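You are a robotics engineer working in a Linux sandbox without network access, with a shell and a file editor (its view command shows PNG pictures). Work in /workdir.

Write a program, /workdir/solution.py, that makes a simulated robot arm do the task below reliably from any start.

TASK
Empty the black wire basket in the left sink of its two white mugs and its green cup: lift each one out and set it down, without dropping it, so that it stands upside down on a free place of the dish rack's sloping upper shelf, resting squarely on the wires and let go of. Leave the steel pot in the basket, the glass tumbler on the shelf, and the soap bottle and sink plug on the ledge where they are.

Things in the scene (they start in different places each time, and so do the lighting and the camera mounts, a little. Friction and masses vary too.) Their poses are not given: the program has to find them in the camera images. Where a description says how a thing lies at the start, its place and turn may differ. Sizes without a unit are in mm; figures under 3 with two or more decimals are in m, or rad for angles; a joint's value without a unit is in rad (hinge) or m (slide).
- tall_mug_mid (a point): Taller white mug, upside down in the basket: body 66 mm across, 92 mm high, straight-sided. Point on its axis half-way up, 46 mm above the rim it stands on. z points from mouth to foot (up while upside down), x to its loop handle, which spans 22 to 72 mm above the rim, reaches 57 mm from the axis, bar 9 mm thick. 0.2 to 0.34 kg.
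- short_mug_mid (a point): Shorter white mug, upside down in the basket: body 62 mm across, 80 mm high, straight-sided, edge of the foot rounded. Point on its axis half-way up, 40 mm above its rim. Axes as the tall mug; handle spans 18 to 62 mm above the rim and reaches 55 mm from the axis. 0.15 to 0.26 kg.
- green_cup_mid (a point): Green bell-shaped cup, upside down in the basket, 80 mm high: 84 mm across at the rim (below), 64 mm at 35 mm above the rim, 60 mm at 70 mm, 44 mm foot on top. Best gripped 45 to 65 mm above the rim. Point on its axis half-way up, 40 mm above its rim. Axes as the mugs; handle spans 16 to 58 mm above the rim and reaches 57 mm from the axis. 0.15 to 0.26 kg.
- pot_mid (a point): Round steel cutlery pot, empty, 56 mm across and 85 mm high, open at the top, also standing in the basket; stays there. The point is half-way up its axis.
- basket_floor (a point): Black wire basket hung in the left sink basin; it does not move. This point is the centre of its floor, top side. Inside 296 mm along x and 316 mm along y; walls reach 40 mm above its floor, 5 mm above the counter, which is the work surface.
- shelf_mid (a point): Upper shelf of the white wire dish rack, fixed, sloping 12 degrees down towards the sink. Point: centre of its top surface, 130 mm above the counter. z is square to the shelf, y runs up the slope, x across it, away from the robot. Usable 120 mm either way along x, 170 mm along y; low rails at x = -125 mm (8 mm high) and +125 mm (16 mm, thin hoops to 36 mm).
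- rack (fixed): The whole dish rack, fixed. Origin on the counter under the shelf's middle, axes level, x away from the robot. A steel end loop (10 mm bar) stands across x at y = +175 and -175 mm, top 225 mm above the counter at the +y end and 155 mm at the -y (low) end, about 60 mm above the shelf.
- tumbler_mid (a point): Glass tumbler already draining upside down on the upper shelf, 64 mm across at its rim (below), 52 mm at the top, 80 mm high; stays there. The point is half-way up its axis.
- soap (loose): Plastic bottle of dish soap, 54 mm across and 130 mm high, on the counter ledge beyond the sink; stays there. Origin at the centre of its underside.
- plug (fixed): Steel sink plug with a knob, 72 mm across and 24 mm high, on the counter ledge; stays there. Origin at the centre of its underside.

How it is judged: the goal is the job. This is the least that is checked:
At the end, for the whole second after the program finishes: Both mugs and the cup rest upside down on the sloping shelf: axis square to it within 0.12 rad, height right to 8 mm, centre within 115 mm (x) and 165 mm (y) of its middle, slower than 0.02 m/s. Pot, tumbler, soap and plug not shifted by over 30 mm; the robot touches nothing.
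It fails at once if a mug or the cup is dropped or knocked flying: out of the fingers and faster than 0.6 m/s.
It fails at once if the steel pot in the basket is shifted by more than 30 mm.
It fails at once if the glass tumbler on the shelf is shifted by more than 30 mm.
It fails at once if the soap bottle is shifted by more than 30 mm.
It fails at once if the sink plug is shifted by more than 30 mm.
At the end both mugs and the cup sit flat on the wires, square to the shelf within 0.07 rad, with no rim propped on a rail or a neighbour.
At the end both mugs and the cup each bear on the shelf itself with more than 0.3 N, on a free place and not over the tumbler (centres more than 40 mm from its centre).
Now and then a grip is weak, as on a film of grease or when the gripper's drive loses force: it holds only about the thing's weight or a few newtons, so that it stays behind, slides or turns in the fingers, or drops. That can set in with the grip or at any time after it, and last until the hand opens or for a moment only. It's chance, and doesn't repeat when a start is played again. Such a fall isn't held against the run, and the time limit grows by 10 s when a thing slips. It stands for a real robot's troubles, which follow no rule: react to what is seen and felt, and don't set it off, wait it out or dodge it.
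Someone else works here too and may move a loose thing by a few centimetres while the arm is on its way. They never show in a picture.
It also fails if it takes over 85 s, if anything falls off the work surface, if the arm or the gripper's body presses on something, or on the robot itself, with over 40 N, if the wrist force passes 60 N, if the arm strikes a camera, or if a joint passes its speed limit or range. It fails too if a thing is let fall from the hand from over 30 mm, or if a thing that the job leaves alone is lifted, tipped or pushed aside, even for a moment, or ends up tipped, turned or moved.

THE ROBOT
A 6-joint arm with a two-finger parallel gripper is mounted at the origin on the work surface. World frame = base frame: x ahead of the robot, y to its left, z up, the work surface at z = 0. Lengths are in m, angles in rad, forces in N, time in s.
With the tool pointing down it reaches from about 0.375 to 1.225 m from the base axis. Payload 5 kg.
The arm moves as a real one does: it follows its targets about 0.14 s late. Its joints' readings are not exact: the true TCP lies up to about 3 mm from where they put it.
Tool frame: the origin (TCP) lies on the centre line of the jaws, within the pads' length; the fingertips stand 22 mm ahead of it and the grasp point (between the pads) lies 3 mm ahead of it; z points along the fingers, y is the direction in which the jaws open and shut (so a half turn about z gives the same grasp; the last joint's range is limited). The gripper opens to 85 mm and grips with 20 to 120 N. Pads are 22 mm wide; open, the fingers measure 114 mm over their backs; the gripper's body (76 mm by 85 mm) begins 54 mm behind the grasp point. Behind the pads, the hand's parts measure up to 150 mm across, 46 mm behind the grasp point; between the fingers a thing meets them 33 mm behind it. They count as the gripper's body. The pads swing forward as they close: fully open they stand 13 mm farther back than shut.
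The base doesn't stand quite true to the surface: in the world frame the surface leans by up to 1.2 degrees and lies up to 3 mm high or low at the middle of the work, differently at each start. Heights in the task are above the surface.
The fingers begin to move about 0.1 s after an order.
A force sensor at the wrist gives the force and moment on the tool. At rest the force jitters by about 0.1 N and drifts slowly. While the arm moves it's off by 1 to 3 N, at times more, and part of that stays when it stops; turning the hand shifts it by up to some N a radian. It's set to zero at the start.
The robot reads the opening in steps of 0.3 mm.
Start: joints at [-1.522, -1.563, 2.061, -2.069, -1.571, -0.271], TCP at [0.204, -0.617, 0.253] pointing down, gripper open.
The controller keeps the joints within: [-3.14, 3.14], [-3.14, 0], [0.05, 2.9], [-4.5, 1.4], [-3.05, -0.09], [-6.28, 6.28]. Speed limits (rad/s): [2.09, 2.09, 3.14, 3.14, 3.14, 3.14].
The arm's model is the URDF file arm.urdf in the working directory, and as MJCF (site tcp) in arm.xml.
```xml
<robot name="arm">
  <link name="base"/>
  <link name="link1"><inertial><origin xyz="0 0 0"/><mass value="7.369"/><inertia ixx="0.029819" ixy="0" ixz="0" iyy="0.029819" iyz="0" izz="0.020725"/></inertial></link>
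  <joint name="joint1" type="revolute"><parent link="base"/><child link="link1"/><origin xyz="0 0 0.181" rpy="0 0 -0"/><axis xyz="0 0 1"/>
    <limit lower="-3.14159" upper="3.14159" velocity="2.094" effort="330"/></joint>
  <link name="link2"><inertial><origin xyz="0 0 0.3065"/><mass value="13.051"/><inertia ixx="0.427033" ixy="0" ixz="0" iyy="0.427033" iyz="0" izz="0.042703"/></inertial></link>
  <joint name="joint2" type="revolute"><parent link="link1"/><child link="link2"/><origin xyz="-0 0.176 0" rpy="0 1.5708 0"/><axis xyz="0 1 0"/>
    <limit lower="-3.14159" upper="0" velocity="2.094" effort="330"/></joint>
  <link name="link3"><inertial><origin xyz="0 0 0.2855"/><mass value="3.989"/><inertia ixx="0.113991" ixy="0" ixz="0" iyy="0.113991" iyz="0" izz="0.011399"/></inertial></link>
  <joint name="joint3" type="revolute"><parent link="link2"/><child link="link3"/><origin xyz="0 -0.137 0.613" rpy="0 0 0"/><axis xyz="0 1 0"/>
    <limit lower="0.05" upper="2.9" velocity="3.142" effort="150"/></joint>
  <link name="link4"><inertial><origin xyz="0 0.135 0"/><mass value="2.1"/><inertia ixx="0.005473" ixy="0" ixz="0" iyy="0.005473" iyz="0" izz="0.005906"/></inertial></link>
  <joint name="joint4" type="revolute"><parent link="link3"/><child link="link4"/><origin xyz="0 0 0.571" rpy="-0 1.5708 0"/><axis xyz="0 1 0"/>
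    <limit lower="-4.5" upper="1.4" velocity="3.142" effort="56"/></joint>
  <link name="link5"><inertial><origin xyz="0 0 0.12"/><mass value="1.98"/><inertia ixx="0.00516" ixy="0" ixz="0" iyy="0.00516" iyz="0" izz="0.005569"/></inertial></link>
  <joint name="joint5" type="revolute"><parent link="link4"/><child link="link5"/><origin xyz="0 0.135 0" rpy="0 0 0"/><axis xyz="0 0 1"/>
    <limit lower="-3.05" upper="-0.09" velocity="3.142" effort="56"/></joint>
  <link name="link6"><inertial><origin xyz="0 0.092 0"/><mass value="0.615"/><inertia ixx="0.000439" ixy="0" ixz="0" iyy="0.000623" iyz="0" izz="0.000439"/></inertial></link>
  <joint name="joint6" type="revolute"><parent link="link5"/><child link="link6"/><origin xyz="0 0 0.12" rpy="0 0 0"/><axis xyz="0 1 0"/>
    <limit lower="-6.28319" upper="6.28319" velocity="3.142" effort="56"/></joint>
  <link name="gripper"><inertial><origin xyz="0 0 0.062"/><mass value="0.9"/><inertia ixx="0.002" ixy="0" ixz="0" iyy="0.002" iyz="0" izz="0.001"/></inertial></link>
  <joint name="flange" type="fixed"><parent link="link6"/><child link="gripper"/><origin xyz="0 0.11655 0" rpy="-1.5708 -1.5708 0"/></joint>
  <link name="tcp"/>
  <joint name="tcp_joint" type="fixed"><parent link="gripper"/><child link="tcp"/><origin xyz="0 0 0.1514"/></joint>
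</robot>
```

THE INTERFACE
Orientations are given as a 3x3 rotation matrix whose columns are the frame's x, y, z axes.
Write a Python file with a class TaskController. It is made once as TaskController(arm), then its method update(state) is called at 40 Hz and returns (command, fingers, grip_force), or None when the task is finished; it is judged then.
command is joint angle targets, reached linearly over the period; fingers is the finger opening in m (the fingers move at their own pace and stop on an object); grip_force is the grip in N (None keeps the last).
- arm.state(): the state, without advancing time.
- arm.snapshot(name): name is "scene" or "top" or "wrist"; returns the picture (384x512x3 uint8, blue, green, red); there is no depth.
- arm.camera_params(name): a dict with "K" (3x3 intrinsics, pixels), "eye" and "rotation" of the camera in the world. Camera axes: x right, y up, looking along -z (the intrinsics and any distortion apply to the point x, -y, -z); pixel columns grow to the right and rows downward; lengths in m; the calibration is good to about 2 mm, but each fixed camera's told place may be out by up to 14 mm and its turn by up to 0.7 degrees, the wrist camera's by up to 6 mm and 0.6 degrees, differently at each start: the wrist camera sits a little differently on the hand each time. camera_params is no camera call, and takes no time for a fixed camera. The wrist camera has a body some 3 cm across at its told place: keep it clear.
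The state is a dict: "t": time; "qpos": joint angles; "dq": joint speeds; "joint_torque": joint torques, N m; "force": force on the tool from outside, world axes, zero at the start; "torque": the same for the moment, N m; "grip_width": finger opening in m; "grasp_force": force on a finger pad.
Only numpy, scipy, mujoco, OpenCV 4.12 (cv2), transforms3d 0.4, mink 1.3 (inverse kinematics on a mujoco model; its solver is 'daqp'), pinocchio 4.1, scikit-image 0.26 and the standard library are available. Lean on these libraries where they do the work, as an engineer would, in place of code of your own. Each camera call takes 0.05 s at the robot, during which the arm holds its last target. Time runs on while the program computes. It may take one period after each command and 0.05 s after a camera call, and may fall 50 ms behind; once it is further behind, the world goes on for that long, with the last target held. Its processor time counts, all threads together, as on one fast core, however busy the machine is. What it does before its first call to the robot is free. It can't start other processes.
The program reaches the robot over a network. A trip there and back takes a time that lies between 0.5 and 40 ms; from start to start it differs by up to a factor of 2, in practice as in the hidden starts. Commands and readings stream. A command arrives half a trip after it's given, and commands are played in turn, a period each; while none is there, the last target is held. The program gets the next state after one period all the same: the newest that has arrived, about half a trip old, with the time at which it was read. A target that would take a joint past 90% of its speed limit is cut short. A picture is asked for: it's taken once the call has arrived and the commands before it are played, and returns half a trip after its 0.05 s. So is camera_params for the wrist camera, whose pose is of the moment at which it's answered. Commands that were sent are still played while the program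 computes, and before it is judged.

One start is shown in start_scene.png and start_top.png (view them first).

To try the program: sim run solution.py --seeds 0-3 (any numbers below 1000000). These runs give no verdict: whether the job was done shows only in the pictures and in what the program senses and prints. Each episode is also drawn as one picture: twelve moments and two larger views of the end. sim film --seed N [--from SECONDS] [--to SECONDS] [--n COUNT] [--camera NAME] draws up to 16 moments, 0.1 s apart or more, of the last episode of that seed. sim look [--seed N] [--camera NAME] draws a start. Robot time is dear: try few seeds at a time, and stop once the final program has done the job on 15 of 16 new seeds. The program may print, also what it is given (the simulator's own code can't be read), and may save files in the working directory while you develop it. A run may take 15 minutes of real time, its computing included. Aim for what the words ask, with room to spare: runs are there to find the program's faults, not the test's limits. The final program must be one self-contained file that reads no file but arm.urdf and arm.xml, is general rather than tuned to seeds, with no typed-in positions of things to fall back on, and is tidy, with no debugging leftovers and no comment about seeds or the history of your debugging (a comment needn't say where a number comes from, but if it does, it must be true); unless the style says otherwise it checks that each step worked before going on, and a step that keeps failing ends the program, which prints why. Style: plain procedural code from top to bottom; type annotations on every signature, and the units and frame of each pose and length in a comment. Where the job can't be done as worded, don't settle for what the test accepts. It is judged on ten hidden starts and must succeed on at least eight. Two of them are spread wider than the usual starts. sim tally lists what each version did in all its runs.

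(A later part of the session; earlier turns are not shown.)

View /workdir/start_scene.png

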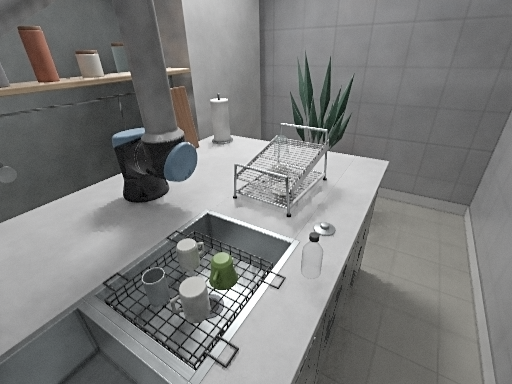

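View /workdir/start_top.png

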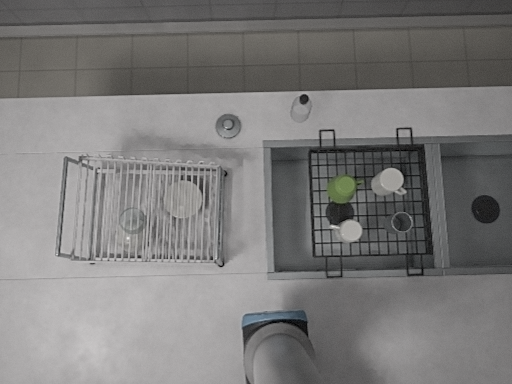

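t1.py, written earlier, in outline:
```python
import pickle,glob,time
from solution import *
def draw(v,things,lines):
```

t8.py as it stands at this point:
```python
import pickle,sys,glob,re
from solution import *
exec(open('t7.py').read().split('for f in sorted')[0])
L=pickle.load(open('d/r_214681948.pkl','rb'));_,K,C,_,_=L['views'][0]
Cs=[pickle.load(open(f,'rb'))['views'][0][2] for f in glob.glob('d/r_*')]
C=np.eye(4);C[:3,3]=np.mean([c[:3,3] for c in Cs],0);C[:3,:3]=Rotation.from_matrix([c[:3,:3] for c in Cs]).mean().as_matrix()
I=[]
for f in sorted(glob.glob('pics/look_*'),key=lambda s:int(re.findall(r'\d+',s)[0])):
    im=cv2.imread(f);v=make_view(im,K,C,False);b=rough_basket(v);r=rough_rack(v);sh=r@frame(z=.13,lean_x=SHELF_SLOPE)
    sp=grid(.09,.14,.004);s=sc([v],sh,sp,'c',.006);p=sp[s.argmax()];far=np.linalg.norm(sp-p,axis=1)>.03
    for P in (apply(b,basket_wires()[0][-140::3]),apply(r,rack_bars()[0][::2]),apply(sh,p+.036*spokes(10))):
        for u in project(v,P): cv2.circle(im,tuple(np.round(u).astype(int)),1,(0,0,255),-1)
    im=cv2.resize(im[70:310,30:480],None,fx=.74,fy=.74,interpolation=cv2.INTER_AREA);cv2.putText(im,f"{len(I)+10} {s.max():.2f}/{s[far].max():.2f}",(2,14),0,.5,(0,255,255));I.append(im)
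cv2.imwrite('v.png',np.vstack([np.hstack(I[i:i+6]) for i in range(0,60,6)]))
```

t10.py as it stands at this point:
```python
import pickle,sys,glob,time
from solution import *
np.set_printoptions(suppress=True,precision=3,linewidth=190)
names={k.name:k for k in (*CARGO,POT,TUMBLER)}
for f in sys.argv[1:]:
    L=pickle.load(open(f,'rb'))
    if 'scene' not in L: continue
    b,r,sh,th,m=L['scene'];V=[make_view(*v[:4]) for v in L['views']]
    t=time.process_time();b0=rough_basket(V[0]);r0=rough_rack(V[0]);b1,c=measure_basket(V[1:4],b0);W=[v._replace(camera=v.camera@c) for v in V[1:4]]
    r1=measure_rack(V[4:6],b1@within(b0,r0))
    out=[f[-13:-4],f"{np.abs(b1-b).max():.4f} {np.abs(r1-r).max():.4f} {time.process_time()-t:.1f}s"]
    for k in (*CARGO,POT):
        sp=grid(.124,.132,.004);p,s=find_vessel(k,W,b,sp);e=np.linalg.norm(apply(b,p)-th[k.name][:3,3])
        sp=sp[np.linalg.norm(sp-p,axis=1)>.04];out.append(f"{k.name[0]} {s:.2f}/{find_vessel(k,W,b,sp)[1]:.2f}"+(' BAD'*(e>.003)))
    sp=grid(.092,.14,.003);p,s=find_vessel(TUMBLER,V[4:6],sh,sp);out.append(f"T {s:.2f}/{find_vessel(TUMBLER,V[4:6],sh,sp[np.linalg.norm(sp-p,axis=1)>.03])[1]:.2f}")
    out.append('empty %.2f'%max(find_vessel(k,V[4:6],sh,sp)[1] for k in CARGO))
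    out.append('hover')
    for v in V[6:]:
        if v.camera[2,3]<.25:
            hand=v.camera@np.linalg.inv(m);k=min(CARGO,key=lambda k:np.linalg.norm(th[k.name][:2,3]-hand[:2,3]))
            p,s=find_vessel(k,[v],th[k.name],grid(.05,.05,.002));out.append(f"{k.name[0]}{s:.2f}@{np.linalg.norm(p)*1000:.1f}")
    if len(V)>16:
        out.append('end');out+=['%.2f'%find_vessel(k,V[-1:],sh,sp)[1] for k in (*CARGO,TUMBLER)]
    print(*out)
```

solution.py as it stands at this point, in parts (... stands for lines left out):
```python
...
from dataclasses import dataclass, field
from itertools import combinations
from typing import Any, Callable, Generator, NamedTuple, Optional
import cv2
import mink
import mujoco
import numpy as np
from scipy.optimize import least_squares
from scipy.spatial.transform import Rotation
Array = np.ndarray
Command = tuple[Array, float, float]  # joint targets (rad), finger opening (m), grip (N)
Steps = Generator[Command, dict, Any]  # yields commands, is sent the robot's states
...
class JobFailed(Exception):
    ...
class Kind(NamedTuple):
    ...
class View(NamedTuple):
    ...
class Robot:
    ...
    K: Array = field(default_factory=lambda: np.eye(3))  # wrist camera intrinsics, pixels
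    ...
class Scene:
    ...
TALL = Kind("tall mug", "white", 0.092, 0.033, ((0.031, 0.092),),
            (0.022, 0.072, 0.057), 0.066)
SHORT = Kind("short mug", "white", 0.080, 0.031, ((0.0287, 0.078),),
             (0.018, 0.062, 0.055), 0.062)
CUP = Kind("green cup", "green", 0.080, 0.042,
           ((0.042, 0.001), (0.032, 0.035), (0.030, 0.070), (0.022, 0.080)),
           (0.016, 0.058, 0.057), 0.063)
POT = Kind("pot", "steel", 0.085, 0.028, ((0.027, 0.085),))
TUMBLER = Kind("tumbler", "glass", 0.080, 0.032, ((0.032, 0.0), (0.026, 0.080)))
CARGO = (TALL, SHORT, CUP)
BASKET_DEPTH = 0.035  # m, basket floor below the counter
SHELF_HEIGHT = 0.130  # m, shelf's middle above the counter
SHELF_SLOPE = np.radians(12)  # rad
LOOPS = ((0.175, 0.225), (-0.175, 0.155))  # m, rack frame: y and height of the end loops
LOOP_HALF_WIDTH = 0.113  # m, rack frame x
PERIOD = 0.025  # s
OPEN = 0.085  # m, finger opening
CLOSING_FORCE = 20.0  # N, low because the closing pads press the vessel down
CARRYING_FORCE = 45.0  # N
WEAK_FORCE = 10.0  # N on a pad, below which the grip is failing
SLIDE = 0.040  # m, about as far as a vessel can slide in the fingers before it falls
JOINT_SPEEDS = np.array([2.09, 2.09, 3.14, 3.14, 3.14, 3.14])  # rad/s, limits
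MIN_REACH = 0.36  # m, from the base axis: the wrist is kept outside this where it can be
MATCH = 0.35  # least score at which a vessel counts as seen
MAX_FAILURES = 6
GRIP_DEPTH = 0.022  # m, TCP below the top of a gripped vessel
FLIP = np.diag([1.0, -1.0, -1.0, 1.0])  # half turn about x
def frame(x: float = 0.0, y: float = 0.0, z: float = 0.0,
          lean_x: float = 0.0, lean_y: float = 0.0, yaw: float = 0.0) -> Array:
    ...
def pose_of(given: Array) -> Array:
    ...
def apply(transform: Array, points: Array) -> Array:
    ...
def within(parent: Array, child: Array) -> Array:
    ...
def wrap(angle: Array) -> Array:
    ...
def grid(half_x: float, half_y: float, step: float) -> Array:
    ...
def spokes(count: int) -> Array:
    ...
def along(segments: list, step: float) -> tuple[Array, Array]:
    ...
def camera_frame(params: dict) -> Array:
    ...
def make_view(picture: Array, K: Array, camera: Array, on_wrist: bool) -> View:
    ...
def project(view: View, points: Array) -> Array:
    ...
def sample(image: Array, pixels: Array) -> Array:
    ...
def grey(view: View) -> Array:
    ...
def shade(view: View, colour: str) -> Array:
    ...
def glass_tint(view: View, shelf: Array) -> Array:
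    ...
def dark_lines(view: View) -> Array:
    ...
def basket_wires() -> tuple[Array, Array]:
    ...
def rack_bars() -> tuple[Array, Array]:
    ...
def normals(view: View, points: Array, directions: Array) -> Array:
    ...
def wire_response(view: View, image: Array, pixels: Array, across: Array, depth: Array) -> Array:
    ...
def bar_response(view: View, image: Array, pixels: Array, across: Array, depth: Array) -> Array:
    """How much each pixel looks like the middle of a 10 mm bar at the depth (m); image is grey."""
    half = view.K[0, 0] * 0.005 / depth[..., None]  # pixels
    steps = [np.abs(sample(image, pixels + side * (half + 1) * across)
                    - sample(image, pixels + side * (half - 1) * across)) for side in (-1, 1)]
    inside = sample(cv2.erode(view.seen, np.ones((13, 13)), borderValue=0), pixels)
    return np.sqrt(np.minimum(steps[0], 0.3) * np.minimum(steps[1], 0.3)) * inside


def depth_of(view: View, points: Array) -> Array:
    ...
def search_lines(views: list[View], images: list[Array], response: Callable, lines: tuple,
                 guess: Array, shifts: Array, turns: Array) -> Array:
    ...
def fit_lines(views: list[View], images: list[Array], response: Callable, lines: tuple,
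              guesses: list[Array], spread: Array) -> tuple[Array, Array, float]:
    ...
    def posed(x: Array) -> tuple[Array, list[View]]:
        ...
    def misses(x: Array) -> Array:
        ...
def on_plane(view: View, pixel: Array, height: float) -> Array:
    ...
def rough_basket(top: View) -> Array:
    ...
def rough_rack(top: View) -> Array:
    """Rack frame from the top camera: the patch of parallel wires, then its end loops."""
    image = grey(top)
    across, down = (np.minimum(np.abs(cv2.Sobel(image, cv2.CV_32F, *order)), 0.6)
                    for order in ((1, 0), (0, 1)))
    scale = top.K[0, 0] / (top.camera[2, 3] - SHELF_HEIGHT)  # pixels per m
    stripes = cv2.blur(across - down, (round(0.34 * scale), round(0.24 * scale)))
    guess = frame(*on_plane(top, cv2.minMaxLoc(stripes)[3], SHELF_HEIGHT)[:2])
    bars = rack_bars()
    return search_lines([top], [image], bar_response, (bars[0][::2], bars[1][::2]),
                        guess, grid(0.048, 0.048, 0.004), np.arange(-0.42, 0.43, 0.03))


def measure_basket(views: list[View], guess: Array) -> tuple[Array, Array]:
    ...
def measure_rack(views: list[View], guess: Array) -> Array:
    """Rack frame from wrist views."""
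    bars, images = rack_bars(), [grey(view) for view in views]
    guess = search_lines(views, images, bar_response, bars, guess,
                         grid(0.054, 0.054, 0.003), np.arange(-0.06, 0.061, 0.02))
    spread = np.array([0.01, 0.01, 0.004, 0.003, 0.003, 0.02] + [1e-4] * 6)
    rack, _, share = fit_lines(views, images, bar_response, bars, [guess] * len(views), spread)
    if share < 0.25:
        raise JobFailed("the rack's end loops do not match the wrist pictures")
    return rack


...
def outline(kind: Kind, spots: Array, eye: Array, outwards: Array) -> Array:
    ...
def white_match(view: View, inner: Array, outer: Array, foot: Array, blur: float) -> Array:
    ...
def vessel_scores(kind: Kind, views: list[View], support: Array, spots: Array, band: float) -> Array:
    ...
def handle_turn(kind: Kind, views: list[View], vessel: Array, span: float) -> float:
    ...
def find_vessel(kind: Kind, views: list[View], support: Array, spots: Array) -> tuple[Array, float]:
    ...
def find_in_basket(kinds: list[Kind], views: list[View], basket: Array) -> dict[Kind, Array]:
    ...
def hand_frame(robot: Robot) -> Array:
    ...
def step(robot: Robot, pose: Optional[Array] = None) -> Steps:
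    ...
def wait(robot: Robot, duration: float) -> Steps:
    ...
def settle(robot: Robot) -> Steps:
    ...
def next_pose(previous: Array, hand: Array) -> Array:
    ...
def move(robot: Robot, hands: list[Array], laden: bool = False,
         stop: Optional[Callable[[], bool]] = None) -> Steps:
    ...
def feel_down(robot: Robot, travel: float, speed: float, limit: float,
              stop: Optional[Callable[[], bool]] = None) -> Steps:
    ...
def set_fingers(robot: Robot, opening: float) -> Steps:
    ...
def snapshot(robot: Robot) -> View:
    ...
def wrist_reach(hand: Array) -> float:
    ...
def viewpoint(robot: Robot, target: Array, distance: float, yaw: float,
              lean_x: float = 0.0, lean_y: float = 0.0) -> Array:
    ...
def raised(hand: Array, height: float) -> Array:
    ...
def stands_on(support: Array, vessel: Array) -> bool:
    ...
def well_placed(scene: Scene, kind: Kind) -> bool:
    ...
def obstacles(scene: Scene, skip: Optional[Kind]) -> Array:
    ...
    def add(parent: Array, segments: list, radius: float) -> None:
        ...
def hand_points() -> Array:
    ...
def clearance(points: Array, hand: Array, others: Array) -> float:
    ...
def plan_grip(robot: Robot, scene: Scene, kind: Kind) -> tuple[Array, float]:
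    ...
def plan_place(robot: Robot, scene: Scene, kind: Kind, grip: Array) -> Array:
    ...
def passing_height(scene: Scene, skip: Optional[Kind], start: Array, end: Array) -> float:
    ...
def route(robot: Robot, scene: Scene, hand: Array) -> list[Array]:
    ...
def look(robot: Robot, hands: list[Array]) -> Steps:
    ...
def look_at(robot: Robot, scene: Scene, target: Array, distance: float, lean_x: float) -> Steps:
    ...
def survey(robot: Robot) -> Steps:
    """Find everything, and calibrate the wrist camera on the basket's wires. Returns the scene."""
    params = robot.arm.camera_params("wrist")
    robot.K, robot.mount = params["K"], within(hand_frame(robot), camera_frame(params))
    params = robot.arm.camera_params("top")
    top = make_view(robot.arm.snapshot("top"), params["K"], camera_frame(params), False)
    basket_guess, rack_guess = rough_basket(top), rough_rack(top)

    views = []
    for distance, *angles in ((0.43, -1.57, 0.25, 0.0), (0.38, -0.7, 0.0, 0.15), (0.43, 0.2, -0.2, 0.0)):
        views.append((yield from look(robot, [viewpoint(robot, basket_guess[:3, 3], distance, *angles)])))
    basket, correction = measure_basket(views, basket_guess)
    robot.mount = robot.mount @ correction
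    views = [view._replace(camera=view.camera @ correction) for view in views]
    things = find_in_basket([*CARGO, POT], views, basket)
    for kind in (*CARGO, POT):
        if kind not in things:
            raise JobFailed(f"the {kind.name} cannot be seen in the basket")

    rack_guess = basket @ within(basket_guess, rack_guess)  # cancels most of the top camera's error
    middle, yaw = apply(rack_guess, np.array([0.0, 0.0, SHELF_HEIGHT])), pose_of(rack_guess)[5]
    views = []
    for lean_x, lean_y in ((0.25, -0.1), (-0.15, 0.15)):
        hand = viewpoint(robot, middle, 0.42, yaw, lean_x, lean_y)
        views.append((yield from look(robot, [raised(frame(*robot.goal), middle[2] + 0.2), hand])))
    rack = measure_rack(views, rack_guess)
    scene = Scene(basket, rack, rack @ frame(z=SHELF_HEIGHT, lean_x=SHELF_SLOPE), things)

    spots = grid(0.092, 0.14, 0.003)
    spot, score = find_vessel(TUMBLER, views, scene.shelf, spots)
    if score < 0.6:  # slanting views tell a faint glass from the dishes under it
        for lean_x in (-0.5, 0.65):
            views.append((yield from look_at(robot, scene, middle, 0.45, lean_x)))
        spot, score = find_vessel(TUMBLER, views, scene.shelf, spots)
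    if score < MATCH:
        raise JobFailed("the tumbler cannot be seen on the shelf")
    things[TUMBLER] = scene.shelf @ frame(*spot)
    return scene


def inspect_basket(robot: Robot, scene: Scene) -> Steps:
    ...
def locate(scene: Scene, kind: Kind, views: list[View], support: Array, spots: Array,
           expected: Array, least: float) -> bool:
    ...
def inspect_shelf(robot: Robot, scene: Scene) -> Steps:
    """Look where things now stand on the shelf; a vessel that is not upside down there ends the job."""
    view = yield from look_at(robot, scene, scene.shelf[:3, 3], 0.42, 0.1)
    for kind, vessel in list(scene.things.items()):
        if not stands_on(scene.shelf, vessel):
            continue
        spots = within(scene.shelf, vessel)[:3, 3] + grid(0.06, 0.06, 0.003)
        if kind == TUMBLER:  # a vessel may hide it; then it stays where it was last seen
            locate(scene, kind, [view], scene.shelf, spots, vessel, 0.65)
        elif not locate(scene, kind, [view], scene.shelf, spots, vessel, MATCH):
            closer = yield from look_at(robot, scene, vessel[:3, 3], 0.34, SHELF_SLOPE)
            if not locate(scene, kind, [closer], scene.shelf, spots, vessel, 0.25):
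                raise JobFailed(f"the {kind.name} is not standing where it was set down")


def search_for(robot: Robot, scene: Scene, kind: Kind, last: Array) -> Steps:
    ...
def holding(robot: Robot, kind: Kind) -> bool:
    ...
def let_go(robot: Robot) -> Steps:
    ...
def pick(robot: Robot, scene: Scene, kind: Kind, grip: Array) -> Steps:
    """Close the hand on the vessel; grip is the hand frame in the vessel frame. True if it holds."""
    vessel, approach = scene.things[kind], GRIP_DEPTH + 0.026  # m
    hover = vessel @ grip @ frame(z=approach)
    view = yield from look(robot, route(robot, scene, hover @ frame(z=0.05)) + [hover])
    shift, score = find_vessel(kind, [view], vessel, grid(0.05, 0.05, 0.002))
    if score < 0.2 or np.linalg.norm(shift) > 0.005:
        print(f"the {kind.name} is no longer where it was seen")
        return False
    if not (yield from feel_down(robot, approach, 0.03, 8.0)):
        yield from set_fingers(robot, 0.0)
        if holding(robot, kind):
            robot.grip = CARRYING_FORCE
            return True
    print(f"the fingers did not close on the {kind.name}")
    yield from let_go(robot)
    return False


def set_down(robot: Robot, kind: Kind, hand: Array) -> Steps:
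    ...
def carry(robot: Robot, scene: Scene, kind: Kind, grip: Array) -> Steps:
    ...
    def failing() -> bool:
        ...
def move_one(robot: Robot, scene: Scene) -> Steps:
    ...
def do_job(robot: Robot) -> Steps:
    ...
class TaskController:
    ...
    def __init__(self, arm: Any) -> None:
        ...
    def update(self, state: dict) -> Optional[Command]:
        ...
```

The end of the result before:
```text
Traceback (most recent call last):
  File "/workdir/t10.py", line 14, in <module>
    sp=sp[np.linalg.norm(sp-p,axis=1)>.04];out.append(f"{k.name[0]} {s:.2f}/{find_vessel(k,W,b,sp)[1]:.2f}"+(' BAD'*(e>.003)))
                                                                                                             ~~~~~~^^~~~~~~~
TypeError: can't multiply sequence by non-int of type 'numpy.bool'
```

```bash
cd /workdir; sed -i "s/' BAD'\*(e>.003)/' BAD'*int(e>.003)/" t10.py; OMP_NUM_THREADS=1 python t10.py d/r_*
```

```text
214681948 0.0000 0.0052 1.1s t 0.93/0.31 s 0.87/0.51 g 0.70/0.13 p 0.85/0.03 T 0.98/0.40 empty 0.02 hover t0.91@1.5 g0.83@1.5 s0.64@2.4 end 0.57 0.70 0.73 1.00
214689018 0.0000 0.0021 1.1s t 0.93/0.33 s 0.82/0.49 g 0.68/0.13 p 0.75/0.02 T 0.97/0.43 empty 0.02 hover g0.87@2.2 s0.84@1.8 t0.91@0.7 end 0.90 0.66 0.61 0.96
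214898173 0.0002 0.0051 1.0s t 0.94/0.35 s 0.84/0.53 g 0.71/0.13 p 0.90/0.03 T 1.00/0.27 empty 0.01 hover t0.91@1.0 g0.87@1.8 s0.63@2.0 end 0.67 0.74 0.76 1.00
214901443 0.0000 0.0006 1.1s t 0.94/0.36 s 0.86/0.50 g 0.81/0.13 p 0.84/0.04 T 1.00/0.39 empty 0.02 hover s0.73@1.2 t0.86@1.3 g0.90@2.6 end 0.80 0.57 0.67 1.00
214905903 0.0000 0.0008 1.0s t 0.95/0.24 s 0.87/0.54 g 0.72/0.13 p 0.82/0.02 T 1.00/0.47 empty 0.02 hover g0.79@1.9 t0.86@2.3 s0.80@1.3 end 0.60 0.69 0.61 1.00
214971595 0.0000 0.0019 1.1s t 0.96/0.29 s 0.84/0.53 g 0.70/0.12 p 0.94/0.01 T 1.00/0.42 empty 0.02 hover t0.96@1.3 t0.96@1.3 g0.83@1.6 s0.75@0.7 end 0.82 0.71 0.70 0.99
214992361 0.0000 0.0016 1.1s t 0.93/0.34 s 0.82/0.43 g 0.71/0.12 p 0.90/0.00 T 0.99/0.30 empty 0.02 hover s0.82@0.9 g0.88@2.2 t0.90@0.6 end 0.74 0.68 0.68 1.00
215148199 0.0000 0.1105 1.1s t 0.92/0.29 s 0.84/0.46 g 0.80/0.13 p 0.78/0.00 T 0.94/0.40 empty 0.03 hover t0.81@2.1 s0.47@4.7 g0.90@2.1
215153286 0.0000 0.0004 1.1s t 0.92/0.32 s 0.81/0.50 g 0.77/0.14 p 0.85/0.01 T 0.97/0.47 empty 0.03 hover t0.90@2.0 s0.68@2.7 g0.89@1.5
215158326 0.0000 0.0003 1.0s t 0.92/0.31 s 0.77/0.43 g 0.68/0.11 p 0.78/-0.01 T 0.96/0.29 empty 0.02 hover t0.86@1.2 s0.81@1.2 g0.79@1.9
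215159677 0.0000 0.0003 1.0s t 0.93/0.27 s 0.82/0.47 g 0.74/0.11 p 0.71/0.01 T 0.99/0.41 empty 0.02 hover t0.83@0.8 s0.67@0.5 g0.84@0.9
215450639 0.0009 0.0003 1.1s t 0.92/0.41 s 0.87/0.44 g 0.76/0.13 p 0.90/0.02 T 0.83/0.34 empty 0.03 hover
215450720 0.0000 0.0005 1.1s t 0.95/0.34 s 0.80/0.52 g 0.70/0.14 p 0.67/0.03 T 0.76/0.37 empty 0.01 hover
215479283 0.0000 0.0000 1.1s t 0.92/0.27 s 0.81/0.50 g 0.68/0.14 p 0.86/0.01 T 0.76/0.37 empty 0.01 hover
215508653 0.0000 0.0053 1.1s t 0.93/0.31 s 0.87/0.50 g 0.75/0.12 p 0.92/0.02 T 0.75/0.33 empty 0.03 hover
```

```bash
cd /workdir; cat > t11.py <<'E'
import pickle,sys,glob,time
from solution import *
from t1 import draw
I=[]
for f in ('215148199','214681948','215508653'):
    L=pickle.load(open(f'd/r_{f}.pkl','rb'))
    b,r,sh,th,m=L['scene'];V=[make_view(*v[:4]) for v in L['views']]
    b0=rough_basket(V[0]);r0=rough_rack(V[0]);g=b@within(b0,r0)
    r1=measure_rack(V[4:6],g);print(*[pose_of(x).round(4) for x in (b0,b,r0,g,r,r1)],sep='\n')
    I.append(np.hstack([draw(V[0],{},[(r0,rack_bars())])]+[draw(v,{},[(r1,rack_bars())]) for v in V[4:6]]))
cv2.imwrite('v.png',np.vstack(I))
E
python t11.py
```

View /workdir/v.png

```text
[ 0.5112 -0.1775 -0.035   0.      0.      0.    ]
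[ 0.5143 -0.164  -0.0329  0.0001  0.0065 -0.0095]
[ 0.4621  0.1696  0.      0.      0.     -0.    ]
[ 0.4687  0.1836  0.0024  0.0001  0.0065 -0.0095]
[ 0.4768  0.1737  0.0037 -0.0006  0.0063  0.0336]
[ 0.4499  0.2357  0.0038 -0.0004  0.0073 -0.077 ]
[ 0.5265 -0.245  -0.035   0.      0.      0.    ]
[ 0.5263 -0.2432 -0.0317  0.016  -0.0014 -0.0034]
[ 0.571  0.193  0.     0.     0.    -0.06 ]
[ 0.5722  0.194   0.0103  0.016  -0.0014 -0.0634]
[ 0.5758  0.1948  0.0103  0.0171 -0.0014 -0.0299]
[ 0.5752  0.195   0.0102  0.018  -0.002  -0.035 ]
[ 0.5148 -0.2124 -0.035   0.      0.      0.    ]
[ 0.5186 -0.2107 -0.0331  0.0013  0.0149 -0.0135]
[ 0.4519  0.2947  0.      0.      0.     -0.03  ]
[ 0.463   0.2972  0.0033  0.0013  0.0149 -0.0435]
[ 0.4488  0.3068  0.0035  0.0025  0.0154 -0.0306]
[ 0.452   0.3065  0.0037  0.0024  0.0155 -0.0254]
```

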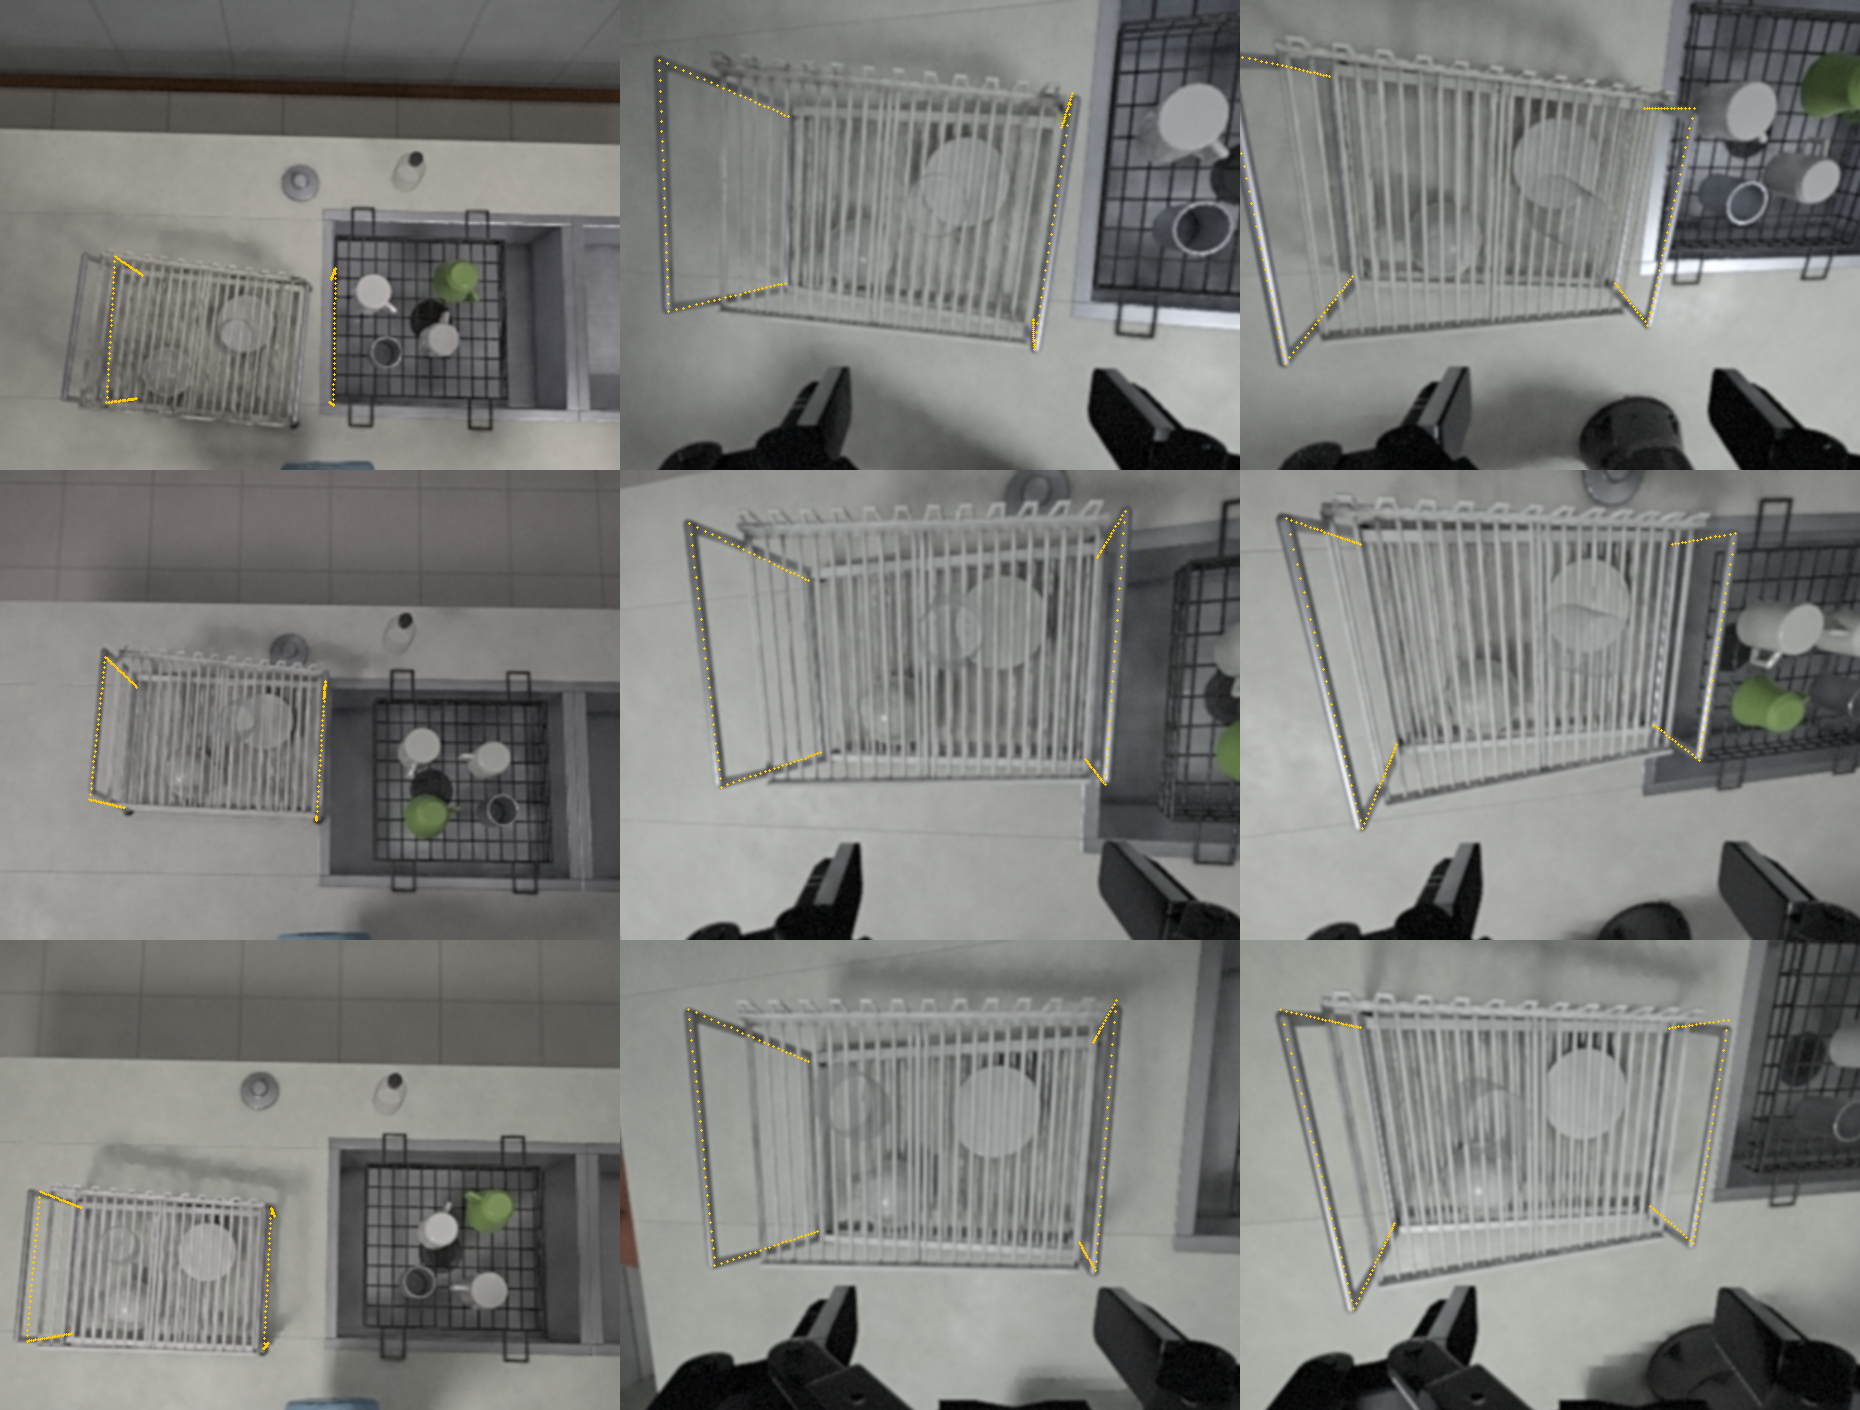

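```bash
cd /workdir; python - <<'E'
s=open('solution.py').read()
def rep(a,b):
    global s
    assert s.count(a)==1,a
    s=s.replace(a,b)
rep("np.sqrt(np.minimum(steps[0], 0.3) * np.minimum(steps[1], 0.3)) * inside","0.2 * np.sqrt(np.tanh(steps[0] / 0.12) * np.tanh(steps[1] / 0.12)) * inside")
rep("grid(0.048, 0.048, 0.004), np.arange(-0.42, 0.43, 0.03))","grid(0.04, 0.08, 0.003), np.arange(-0.42, 0.43, 0.03))")
rep("stripes = cv2.blur(across - down,","stripes = cv2.blur(np.tanh((across - down) / 0.2),")
rep('''    guess = search_lines(views, images, bar_response, bars, guess,
                         grid(0.054, 0.054, 0.003), np.arange(-0.06, 0.061, 0.02))
''','''    guess = search_lines(views, images, bar_response, (bars[0][::3], bars[1][::3]), guess,
                         grid(0.06, 0.09, 0.003), np.arange(-0.14, 0.141, 0.02))
    guess = search_lines(views, images, bar_response, bars, guess,
                         grid(0.012, 0.006, 0.001), np.arange(-0.024, 0.025, 0.008))
''')
rep('''    if share < 0.25:
        raise JobFailed("the rack's end''','''    print("share",share)
    if share < 0.25:
        raise JobFailed("the rack's end''')
rep("np.linalg.norm(shift) > 0.005","np.linalg.norm(shift) > 0.007")
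rep("if score < 0.6:  # slanting","if score < 0.7:  # slanting")
rep("spots, vessel, 0.65)","spots, vessel, 0.7)")
open('solution.py','w').write(s)
E
cat > t12.py <<'E'
import pickle,sys,glob,time
from solution import *
np.set_printoptions(suppress=True,precision=4,linewidth=190)
rng=np.random.default_rng(0)
for f in sorted(glob.glob('d/r_*')):
    L=pickle.load(open(f,'rb'))
    if 'scene' not in L: continue
    b,r,sh,th,m=L['scene'];V=[make_view(*v[:4]) for v in L['views'][:6]]
    g=b@within(rough_basket(V[0]),rough_rack(V[0]));t=time.process_time()
    r1=measure_rack(V[4:6],g);t=time.process_time()-t
    r2=measure_rack(V[4:6],g@frame(*rng.uniform(-.04,.04,2),yaw=rng.uniform(-.07,.07)))
    def per(r):
        P,T=rack_bars();P=apply(r,P);T=T@r[:3,:3].T
        s=np.mean([bar_response(v,grey(v),project(v,P[None]),normals(v,P,T),depth_of(v,P))[0] for v in V[4:6]],0)
        return np.array([s[rack_bars()[0][:,1]*k>0].mean() for k in (1,-1)])
    print(f[-13:-4],*[pose_of(within(r1,x))[[0,1,2,5]] for x in (g,r,r2)],per(r1),per(r),per(r1@frame(0,-.047)),round(t,2))
E
OMP_NUM_THREADS=1 python t12.py | paste - - - ; python t8.py
```

View /workdir/v.png

```text
share 0.4375	share 0.4632352941176471	214681948 [ 0.0127 -0.0021  0.0002 -0.0003] [ 0.0003 -0.0001  0.0001  0.0032] [-0.0004  0.0001 -0.0001 -0.0016] [0.1238 0.1436] [0.1246 0.1437] [0.0681 0.077 ] 0.27
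share 0.5412341070803686	share 0.522692801306732	214689018 [ 0.0054 -0.0059 -0.0009 -0.0234] [ 0.0014  0.0002 -0.0002 -0.0016] [-0.0001  0.0001 -0.      0.0001] [0.1332 0.1352] [0.1288 0.1362] [0.068  0.0319] 0.3
share 0.3860294117647059	share 0.40808823529411764	214898173 [ 0.0054 -0.0045 -0.0009 -0.0132] [ 0.0003  0.0019 -0.0022 -0.0056] [-0.0001 -0.     -0.      0.0006] [0.1328 0.1235] [0.1308 0.1203] [0.0741 0.0475] 0.26
share 0.5147058823529411	share 0.5073529411764706	214901443 [0.0053 0.0033 0.0035 0.0098] [-0.      0.0001 -0.0001 -0.0003] [ 0.0001  0.     -0.     -0.    ] [0.135  0.1328] [0.1345 0.1324] [0.0828 0.0225] 0.27
share 0.5390334572490706	share 0.5241635687732342	214905903 [ 0.0047 -0.0118 -0.0019 -0.0301] [-0.0002  0.      0.     -0.0001] [0.     0.     0.     0.0002] [0.1136 0.1476] [0.1132 0.1475] [0.0526 0.0222] 0.28
share 0.4852941176470588	share 0.5	214971595 [-0.0012  0.0044  0.0001 -0.0109] [ 0.0004  0.0001 -0.0001  0.0009] [ 0.0003  0.     -0.      0.0004] [0.1237 0.1104] [0.1222 0.1142] [0.0572 0.022 ] 0.26
share 0.5367647058823529	share 0.5036764705882353	214992361 [-0.0025 -0.0043 -0.0022  0.0293] [ 0.0004  0.     -0.0001  0.0023] [ 0.0008 -0.     -0.0001  0.0028] [0.1375 0.1464] [0.1377 0.1446] [0.0821 0.0767] 0.27
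share 0.470479277610558	share 0.4630165528417641	215148199 [ 0.0346 -0.0495 -0.0019  0.1057] [ 0.0346 -0.0593 -0.0006  0.1188] [ 0.0001  0.     -0.      0.0005] [0.1135 0.133 ] [0.0724 0.1024] [0.05  0.063] 0.28
share 0.4701492537313433	share 0.4701492537313433	215153286 [ 0.0109 -0.0043  0.0001 -0.0174] [-0.0002  0.0001 -0.0001  0.0001] [-0.      0.     -0.0001  0.0005] [0.1277 0.1328] [0.127 0.133] [0.072  0.0254] 0.26
share 0.5625	share 0.5625	215158326 [ 0.0054 -0.0019 -0.0009 -0.005 ] [-0.0001 -0.0001  0.      0.0002] [-0. -0.  0. -0.] [0.1233 0.1355] [0.124  0.1348] [0.068  0.0371] 0.28
share 0.4852941176470588	share 0.49264705882352944	215159677 [ 0.0012 -0.0014 -0.0014 -0.0211] [ 0.0011 -0.     -0.0001  0.0011] [0.0003 0.     0.     0.0007] [0.1163 0.1437] [0.1172 0.143 ] [0.0589 0.05  ] 0.29
share 0.4632352941176471	share 0.4632352941176471	215450639 [-0.0052  0.0071 -0.0024  0.004 ] [ 0.0014 -0.0002  0.0002  0.0046] [ 0.0003 -0.0001  0.0001  0.0016] [0.1205 0.1251] [0.1192 0.1241] [0.0723 0.0555] 0.29
share 0.4522058823529412	share 0.4632352941176471	215450720 [ 0.0001  0.0001 -0.002   0.0083] [-0.0003 -0.     -0.0001  0.001 ] [-0.0003 -0.      0.      0.0001] [0.1242 0.12  ] [0.1248 0.1201] [0.0552 0.0519] 0.29
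share 0.5294117647058824	share 0.5404411764705882	215479283 [ 0.0018 -0.0086 -0.0029  0.0066] [-0.0002  0.     -0.0001  0.0004] [ 0.0003 -0.0001  0.0001 -0.0002] [0.1279 0.139 ] [0.1285 0.1393] [0.0718 0.015 ] 0.26
share 0.48263767099263416	share 0.47097301717089124	215508653 [ 0.0158  0.0057  0.0003 -0.0118] [ 0.0006 -0.0002  0.0002  0.0011] [ 0.0004 -0.0001  0.0001  0.0008] [0.1241 0.1304] [0.1235 0.1268] [0.0682 0.0426] 0.26
Traceback (most recent call last):
  File "/workdir/t8.py", line 10, in <module>
    sp=grid(.09,.14,.004);s=sc([v],sh,sp,'c',.006);p=sp[s.argmax()];far=np.linalg.norm(sp-p,axis=1)>.03
                            ~~^^^^^^^^^^^^^^^^^^^^
  File "<string>", line 10, in sc
numpy.exceptions.AxisError: axis 1 is out of bounds for array of dimension 1
```

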